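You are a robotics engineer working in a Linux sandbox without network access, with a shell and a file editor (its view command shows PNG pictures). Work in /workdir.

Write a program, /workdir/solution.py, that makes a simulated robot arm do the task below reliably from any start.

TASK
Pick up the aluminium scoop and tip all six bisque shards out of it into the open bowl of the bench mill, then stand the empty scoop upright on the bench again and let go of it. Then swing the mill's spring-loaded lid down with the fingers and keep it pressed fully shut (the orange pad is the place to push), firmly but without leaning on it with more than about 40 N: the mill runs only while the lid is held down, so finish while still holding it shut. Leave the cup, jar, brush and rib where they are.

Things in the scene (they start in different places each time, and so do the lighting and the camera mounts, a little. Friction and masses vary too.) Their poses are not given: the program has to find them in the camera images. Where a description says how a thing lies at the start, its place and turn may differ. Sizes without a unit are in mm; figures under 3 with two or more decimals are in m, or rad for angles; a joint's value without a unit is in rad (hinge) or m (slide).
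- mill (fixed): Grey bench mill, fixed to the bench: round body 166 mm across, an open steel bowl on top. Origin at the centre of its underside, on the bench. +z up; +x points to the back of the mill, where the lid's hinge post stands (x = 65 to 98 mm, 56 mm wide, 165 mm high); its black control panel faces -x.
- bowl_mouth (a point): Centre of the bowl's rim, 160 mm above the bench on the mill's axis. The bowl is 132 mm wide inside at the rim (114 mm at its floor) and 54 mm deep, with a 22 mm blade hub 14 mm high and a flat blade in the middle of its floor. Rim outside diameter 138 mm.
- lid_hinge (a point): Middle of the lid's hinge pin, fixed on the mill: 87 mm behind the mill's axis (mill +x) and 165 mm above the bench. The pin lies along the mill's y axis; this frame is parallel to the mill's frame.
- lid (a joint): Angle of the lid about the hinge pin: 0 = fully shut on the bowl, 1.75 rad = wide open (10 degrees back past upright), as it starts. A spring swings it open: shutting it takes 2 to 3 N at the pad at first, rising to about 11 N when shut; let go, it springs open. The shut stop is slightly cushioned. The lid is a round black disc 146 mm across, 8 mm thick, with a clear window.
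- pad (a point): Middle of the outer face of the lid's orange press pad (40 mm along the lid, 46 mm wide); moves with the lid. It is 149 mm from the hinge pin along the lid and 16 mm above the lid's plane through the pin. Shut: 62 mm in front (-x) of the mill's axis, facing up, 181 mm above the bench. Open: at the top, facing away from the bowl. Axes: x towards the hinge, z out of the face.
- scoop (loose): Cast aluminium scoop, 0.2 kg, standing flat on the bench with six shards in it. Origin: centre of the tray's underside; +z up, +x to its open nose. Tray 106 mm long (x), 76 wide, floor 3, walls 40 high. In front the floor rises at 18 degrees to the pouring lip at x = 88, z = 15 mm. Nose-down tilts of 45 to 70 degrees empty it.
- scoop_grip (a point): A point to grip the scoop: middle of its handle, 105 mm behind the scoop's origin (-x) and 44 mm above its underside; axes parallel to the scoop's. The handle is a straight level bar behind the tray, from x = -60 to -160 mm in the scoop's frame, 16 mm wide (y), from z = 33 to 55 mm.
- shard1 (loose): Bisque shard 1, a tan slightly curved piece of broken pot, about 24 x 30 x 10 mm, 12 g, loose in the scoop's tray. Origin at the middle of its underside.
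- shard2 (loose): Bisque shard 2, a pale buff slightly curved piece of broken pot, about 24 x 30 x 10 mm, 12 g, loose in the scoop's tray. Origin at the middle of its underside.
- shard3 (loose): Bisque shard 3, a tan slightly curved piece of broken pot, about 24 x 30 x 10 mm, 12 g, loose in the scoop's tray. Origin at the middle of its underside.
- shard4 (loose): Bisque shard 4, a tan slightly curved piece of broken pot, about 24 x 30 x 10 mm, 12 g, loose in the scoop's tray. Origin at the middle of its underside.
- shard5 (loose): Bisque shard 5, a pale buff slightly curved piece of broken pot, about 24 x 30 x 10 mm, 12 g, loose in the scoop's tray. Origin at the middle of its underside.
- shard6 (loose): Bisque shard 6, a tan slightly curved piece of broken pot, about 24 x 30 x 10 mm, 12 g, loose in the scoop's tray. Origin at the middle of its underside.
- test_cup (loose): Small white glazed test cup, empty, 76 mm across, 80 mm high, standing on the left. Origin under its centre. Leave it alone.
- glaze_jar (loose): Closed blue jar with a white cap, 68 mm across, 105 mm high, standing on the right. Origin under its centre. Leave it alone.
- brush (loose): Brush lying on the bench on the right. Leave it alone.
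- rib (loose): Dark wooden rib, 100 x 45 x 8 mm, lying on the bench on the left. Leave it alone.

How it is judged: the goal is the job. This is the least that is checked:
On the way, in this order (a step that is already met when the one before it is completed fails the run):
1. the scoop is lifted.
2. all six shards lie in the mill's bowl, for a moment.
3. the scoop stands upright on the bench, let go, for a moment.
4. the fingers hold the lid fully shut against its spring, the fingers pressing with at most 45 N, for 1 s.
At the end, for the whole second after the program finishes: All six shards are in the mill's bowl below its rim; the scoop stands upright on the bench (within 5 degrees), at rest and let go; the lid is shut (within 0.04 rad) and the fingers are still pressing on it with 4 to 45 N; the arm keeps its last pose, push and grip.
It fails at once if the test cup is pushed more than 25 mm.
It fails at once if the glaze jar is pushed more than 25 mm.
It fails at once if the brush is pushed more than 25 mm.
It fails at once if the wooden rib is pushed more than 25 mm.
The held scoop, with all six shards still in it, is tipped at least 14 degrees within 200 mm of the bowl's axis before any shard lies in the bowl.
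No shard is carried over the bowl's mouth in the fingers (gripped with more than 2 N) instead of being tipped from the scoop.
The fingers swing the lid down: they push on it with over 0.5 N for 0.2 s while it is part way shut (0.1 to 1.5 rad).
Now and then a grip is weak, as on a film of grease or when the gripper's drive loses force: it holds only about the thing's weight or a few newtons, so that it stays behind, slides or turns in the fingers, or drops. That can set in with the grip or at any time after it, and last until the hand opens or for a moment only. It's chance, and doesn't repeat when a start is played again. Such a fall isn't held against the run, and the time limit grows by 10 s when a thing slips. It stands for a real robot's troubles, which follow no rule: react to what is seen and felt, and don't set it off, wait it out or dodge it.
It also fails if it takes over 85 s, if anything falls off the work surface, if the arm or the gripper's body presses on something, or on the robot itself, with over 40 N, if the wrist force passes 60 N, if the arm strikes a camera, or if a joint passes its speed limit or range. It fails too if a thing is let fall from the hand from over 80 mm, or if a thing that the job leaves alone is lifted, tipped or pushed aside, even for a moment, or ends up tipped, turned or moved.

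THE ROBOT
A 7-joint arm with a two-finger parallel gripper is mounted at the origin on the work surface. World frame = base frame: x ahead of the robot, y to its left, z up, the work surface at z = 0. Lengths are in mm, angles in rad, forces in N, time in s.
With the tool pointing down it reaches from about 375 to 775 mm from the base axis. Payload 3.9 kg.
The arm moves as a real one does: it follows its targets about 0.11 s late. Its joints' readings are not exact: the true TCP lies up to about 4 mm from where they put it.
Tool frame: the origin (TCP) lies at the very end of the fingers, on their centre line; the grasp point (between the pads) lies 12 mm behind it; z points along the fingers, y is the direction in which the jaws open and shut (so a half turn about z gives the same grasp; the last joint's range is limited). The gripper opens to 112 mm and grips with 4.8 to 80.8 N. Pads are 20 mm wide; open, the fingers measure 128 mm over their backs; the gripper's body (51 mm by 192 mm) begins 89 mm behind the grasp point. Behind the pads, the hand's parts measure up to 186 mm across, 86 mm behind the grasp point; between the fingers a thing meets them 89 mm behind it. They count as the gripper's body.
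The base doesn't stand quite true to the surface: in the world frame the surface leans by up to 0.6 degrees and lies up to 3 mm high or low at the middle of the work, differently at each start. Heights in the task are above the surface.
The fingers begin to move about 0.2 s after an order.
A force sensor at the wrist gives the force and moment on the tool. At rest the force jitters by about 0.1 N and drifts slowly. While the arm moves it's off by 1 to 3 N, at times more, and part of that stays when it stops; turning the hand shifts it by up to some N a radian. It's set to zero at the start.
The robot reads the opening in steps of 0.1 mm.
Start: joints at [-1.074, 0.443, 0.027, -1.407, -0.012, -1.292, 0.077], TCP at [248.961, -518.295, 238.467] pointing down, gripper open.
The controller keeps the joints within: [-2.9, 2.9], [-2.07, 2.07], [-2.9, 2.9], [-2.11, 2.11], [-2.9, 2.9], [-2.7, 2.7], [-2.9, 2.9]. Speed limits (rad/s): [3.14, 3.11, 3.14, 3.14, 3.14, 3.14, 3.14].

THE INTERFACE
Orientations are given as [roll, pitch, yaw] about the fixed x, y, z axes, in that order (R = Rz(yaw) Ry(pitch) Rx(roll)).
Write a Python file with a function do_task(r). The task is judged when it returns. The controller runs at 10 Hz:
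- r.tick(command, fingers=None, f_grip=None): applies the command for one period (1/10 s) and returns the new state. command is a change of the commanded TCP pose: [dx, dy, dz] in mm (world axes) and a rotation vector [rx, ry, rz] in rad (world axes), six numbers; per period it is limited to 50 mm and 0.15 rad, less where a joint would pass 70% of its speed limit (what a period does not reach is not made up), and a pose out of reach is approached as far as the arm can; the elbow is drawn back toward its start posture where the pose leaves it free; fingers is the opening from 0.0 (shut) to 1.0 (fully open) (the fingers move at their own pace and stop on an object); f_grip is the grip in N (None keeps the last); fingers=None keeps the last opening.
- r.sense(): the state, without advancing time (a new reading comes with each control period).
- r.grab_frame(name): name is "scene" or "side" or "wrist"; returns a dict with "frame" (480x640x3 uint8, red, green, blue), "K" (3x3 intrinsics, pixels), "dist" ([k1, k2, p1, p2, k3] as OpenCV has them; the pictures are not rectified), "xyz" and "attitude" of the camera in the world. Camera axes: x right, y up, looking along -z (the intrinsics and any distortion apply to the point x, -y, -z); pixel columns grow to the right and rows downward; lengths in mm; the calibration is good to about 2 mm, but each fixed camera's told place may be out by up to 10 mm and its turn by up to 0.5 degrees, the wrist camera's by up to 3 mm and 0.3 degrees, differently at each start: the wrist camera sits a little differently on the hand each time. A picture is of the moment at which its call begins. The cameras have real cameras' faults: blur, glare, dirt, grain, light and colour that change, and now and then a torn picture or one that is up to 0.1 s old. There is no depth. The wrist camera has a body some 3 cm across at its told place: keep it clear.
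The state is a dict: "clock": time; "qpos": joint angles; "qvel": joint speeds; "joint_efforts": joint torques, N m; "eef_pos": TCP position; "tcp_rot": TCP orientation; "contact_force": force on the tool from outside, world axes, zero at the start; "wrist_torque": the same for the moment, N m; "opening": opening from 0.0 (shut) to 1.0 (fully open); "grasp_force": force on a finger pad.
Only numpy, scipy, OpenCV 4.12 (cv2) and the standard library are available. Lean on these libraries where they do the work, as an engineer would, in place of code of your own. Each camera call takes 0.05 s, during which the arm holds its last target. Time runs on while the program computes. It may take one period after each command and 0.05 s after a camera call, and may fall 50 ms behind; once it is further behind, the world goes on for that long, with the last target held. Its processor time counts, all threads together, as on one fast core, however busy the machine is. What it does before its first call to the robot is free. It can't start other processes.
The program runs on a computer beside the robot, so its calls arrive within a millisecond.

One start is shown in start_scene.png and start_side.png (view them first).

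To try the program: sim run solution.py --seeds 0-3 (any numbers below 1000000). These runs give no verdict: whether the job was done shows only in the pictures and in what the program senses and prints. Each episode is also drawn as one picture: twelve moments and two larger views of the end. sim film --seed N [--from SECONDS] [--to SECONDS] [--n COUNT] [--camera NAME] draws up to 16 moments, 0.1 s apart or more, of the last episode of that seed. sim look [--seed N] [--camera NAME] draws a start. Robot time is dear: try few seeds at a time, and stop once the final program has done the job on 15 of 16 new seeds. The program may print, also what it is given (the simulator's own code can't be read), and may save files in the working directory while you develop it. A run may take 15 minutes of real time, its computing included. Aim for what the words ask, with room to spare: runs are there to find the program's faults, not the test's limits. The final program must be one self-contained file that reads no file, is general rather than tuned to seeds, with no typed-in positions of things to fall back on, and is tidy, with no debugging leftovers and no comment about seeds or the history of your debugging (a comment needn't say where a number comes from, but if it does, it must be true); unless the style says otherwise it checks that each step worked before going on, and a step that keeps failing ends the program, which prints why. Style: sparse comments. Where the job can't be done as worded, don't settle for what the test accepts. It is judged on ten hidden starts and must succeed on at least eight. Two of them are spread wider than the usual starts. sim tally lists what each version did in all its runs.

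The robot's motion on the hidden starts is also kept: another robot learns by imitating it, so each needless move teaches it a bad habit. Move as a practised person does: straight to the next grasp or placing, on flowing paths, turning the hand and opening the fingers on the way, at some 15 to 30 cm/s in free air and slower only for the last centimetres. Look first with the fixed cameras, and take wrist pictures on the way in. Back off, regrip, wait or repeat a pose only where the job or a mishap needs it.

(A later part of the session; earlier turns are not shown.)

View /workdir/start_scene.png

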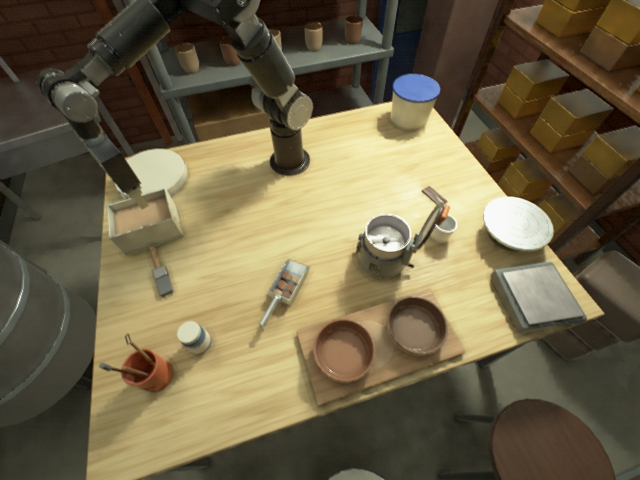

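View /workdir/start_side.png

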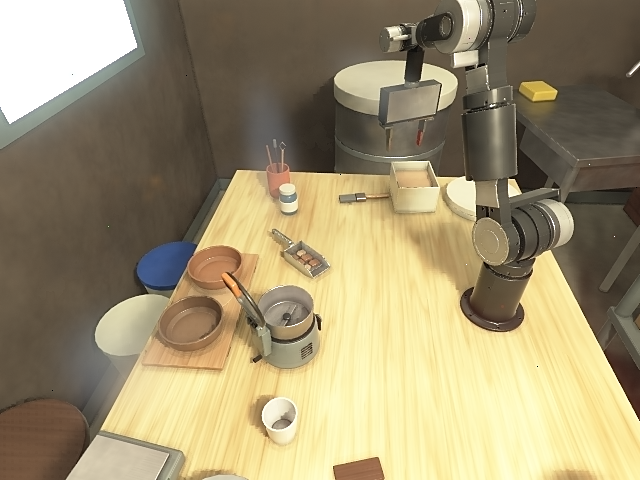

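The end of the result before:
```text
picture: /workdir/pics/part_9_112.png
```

```bash
cd /workdir && sim film --seed 110 --from 5.4 --to 6.5 --n 12 --camera wrist; sim film --seed 112 --from 4.3 --to 5.4 --n 12 --camera wrist
for a in "100 15.6 16.8" "107 16.2 17.4" "112 21.4 22.6" "113 14.4 15.6" "114 19.4 20.6" "111 16.2 17.4" "102 15.8 17.0" "104 15.8 17.0" "103 21.2 22.4"; do set -- $a; sim film --seed $1 --from $2 --to $3 --n 4 --camera wrist; done
```

```text
picture: /workdir/pics/part_10_110.png
picture: /workdir/pics/part_11_112.png
picture: /workdir/pics/part_12_100.png
picture: /workdir/pics/part_13_107.png
picture: /workdir/pics/part_14_112.png
picture: /workdir/pics/part_15_113.png
picture: /workdir/pics/part_16_114.png
picture: /workdir/pics/part_17_111.png
picture: /workdir/pics/part_18_102.png
picture: /workdir/pics/part_19_104.png
picture: /workdir/pics/part_20_103.png
```

View /workdir/pics/part_10_110.png

View /workdir/pics/part_11_112.png

```bash
cd /workdir && python3 -c "
import cv2,numpy as np
fs='12_100 13_107 14_112 15_113 16_114 17_111 18_102 19_104 20_103'.split()
ims=[]
for f in fs:
    i=cv2.imread(f'pics/part_{f}.png')
    t=np.hstack([i[100:340,0:600],i[100:340,600:],i[550:790,:600],i[550:790,600:]]);cv2.putText(t,f,(5,25),0,0.9,(0,0,255),2);ims.append(t)
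cv2.imwrite('m.png',np.vstack(ims[:5]));cv2.imwrite('m2.png',np.vstack(ims[5:]))"
```

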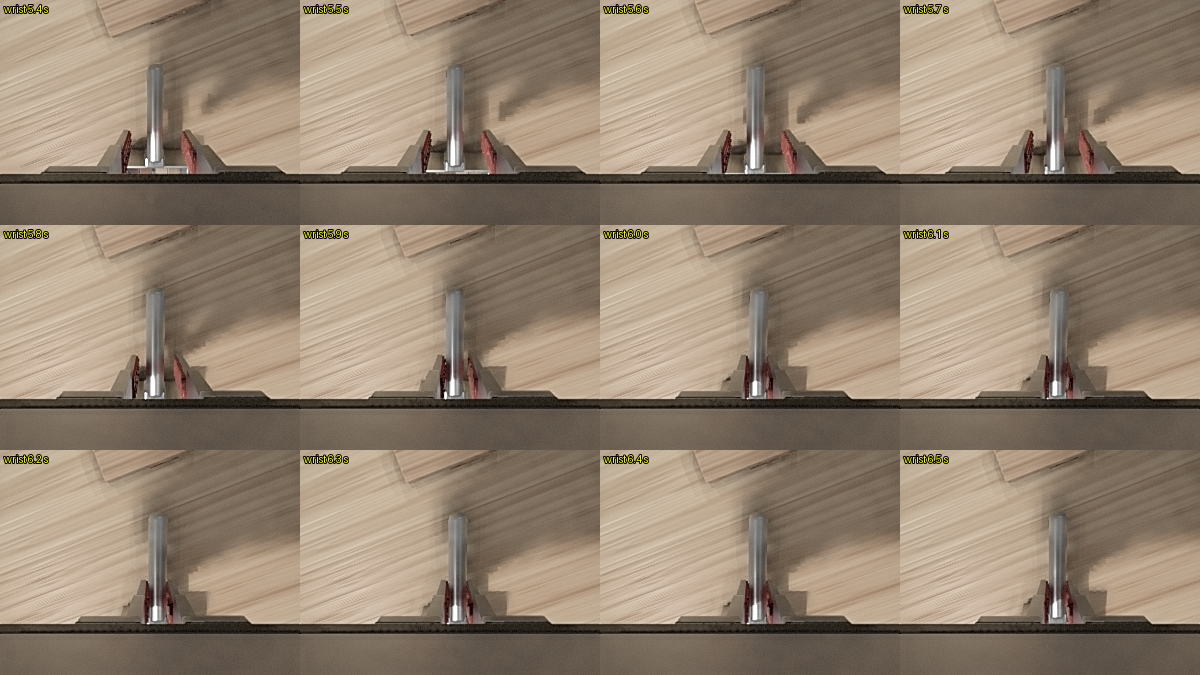

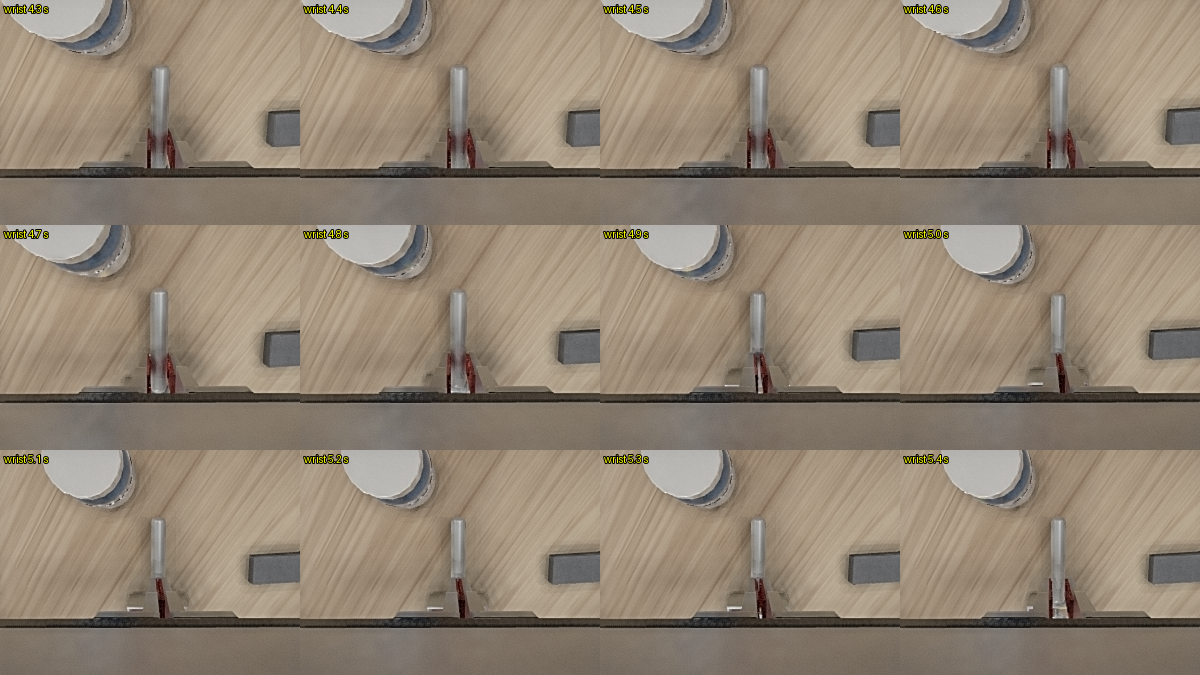

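```bash
cd /workdir && sim film --seed 110 --from 6.5 --to 7.2 --n 8 --camera wrist
```

View /workdir/m.png

View /workdir/m2.png

View /workdir/pics/part_21_110.png

```text
picture: /workdir/pics/part_21_110.png
```

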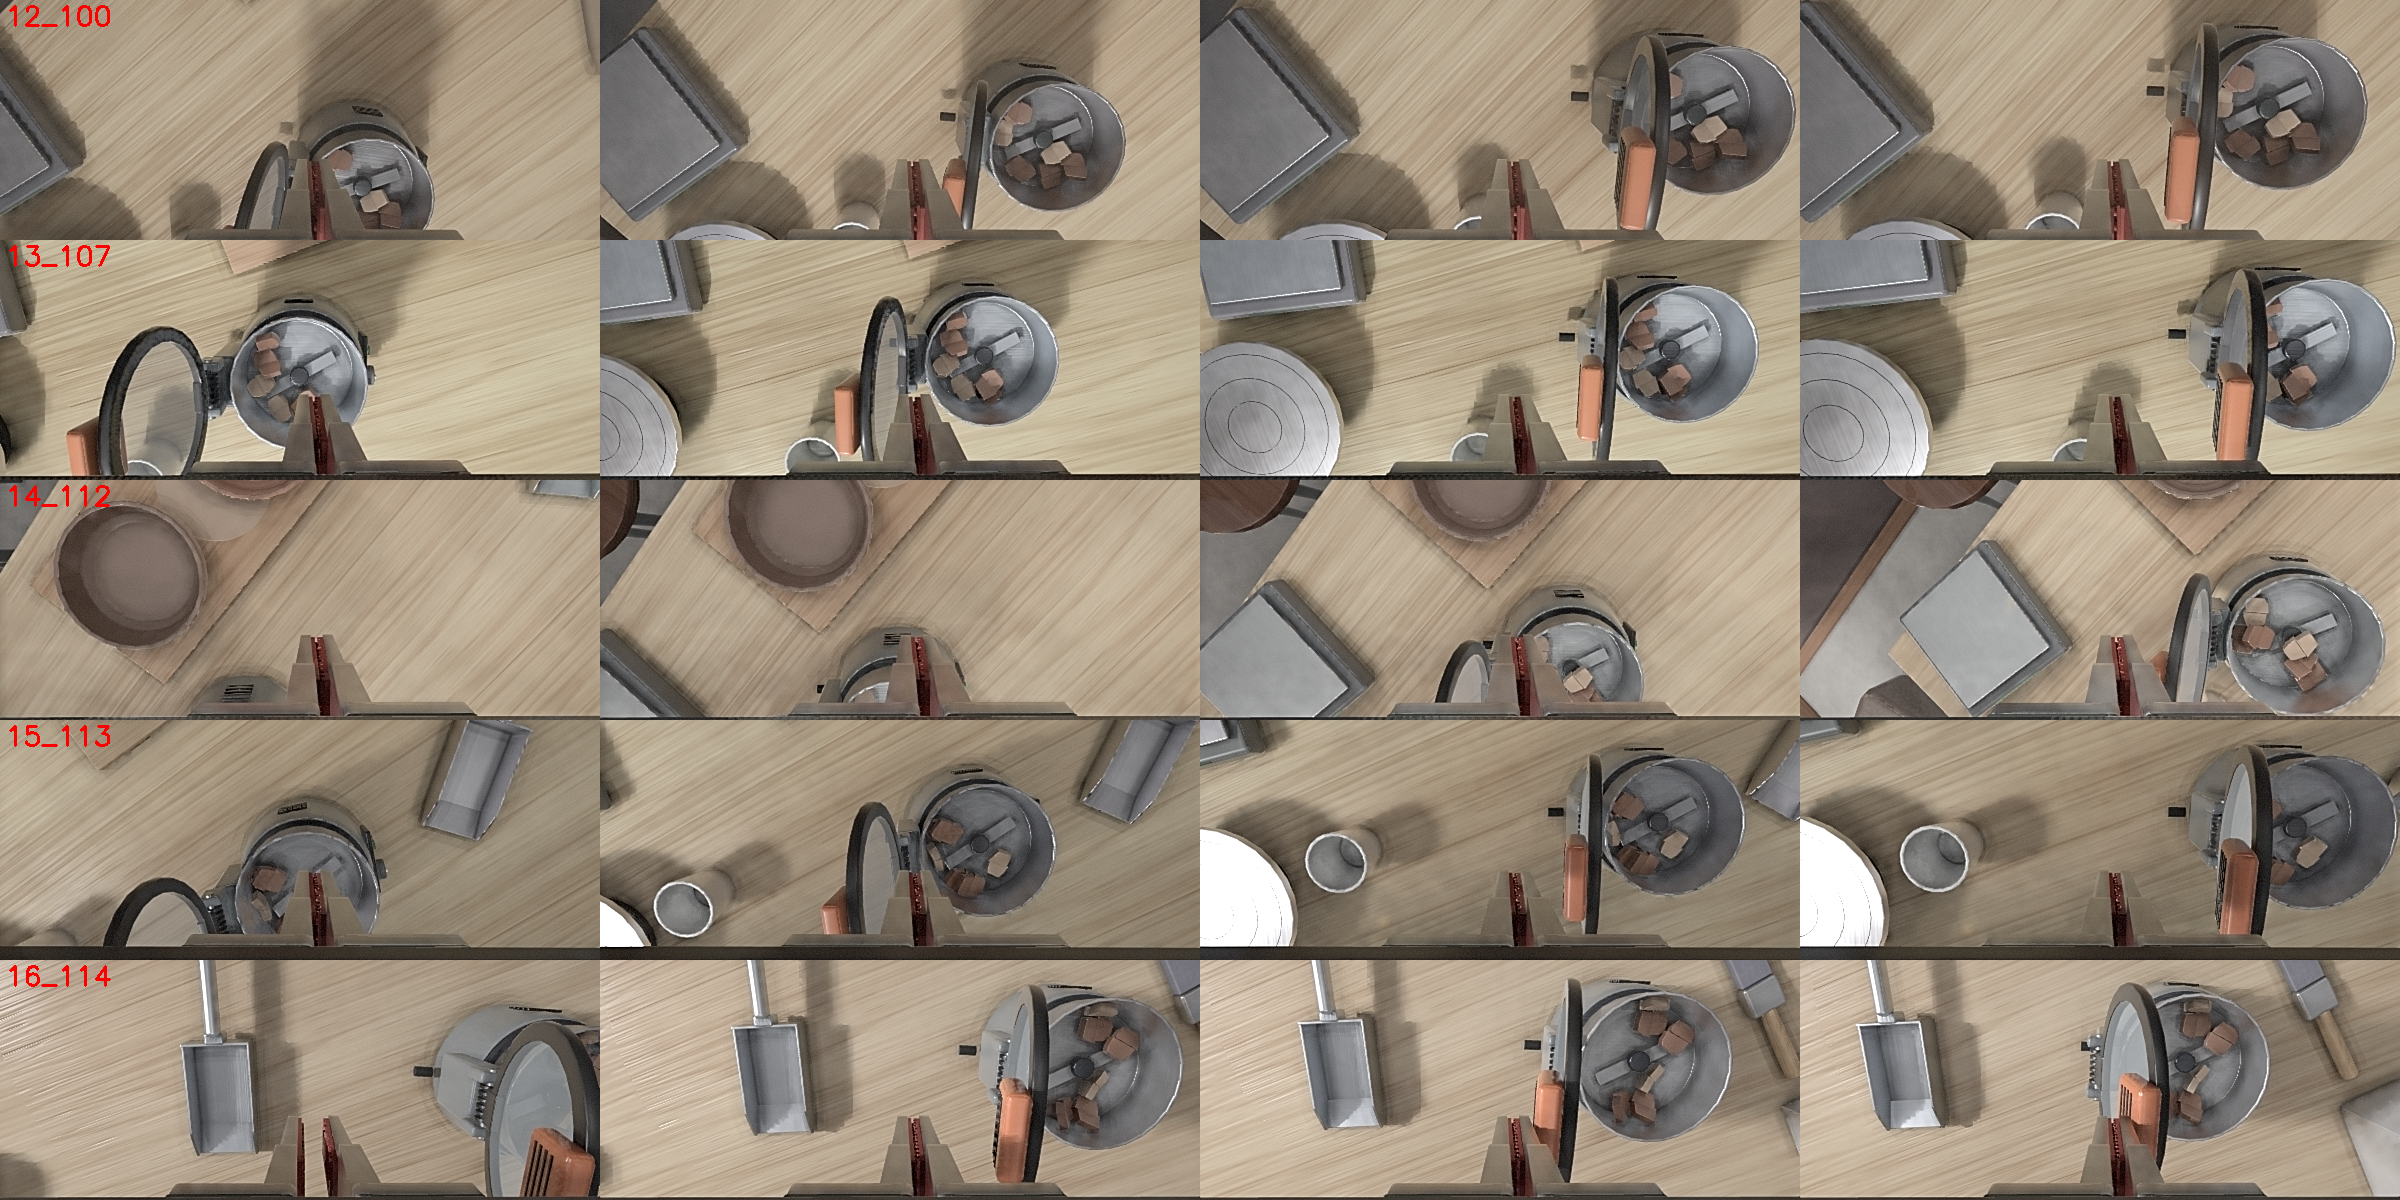

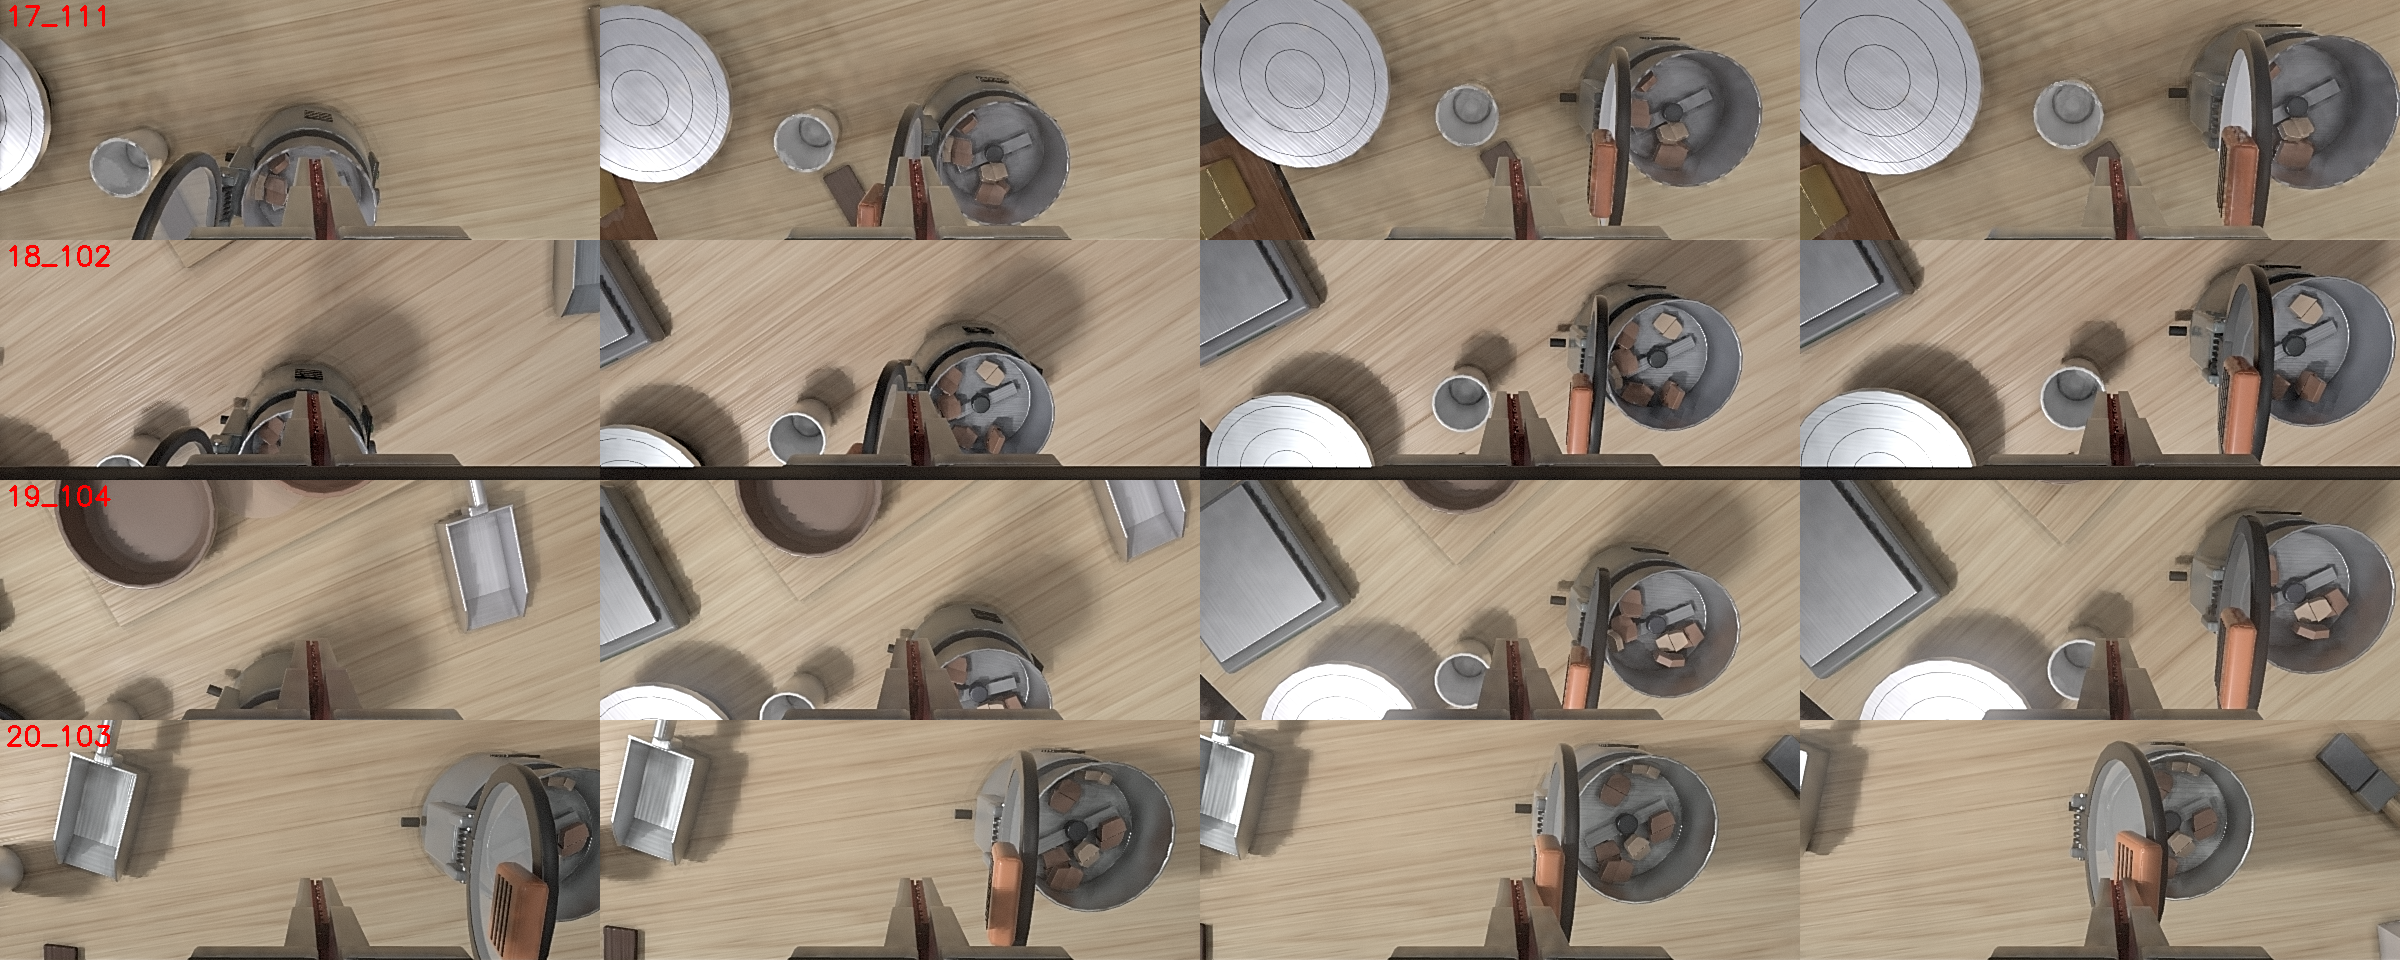

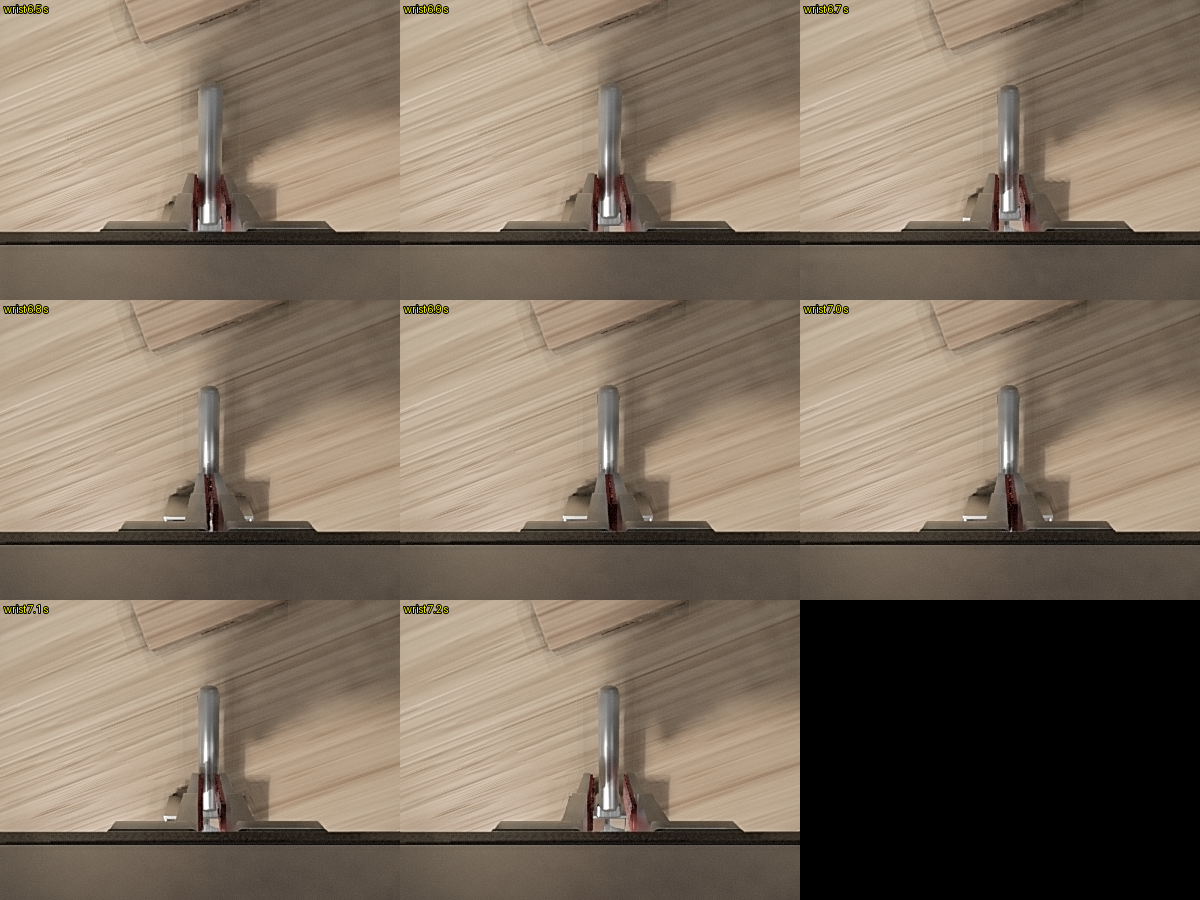

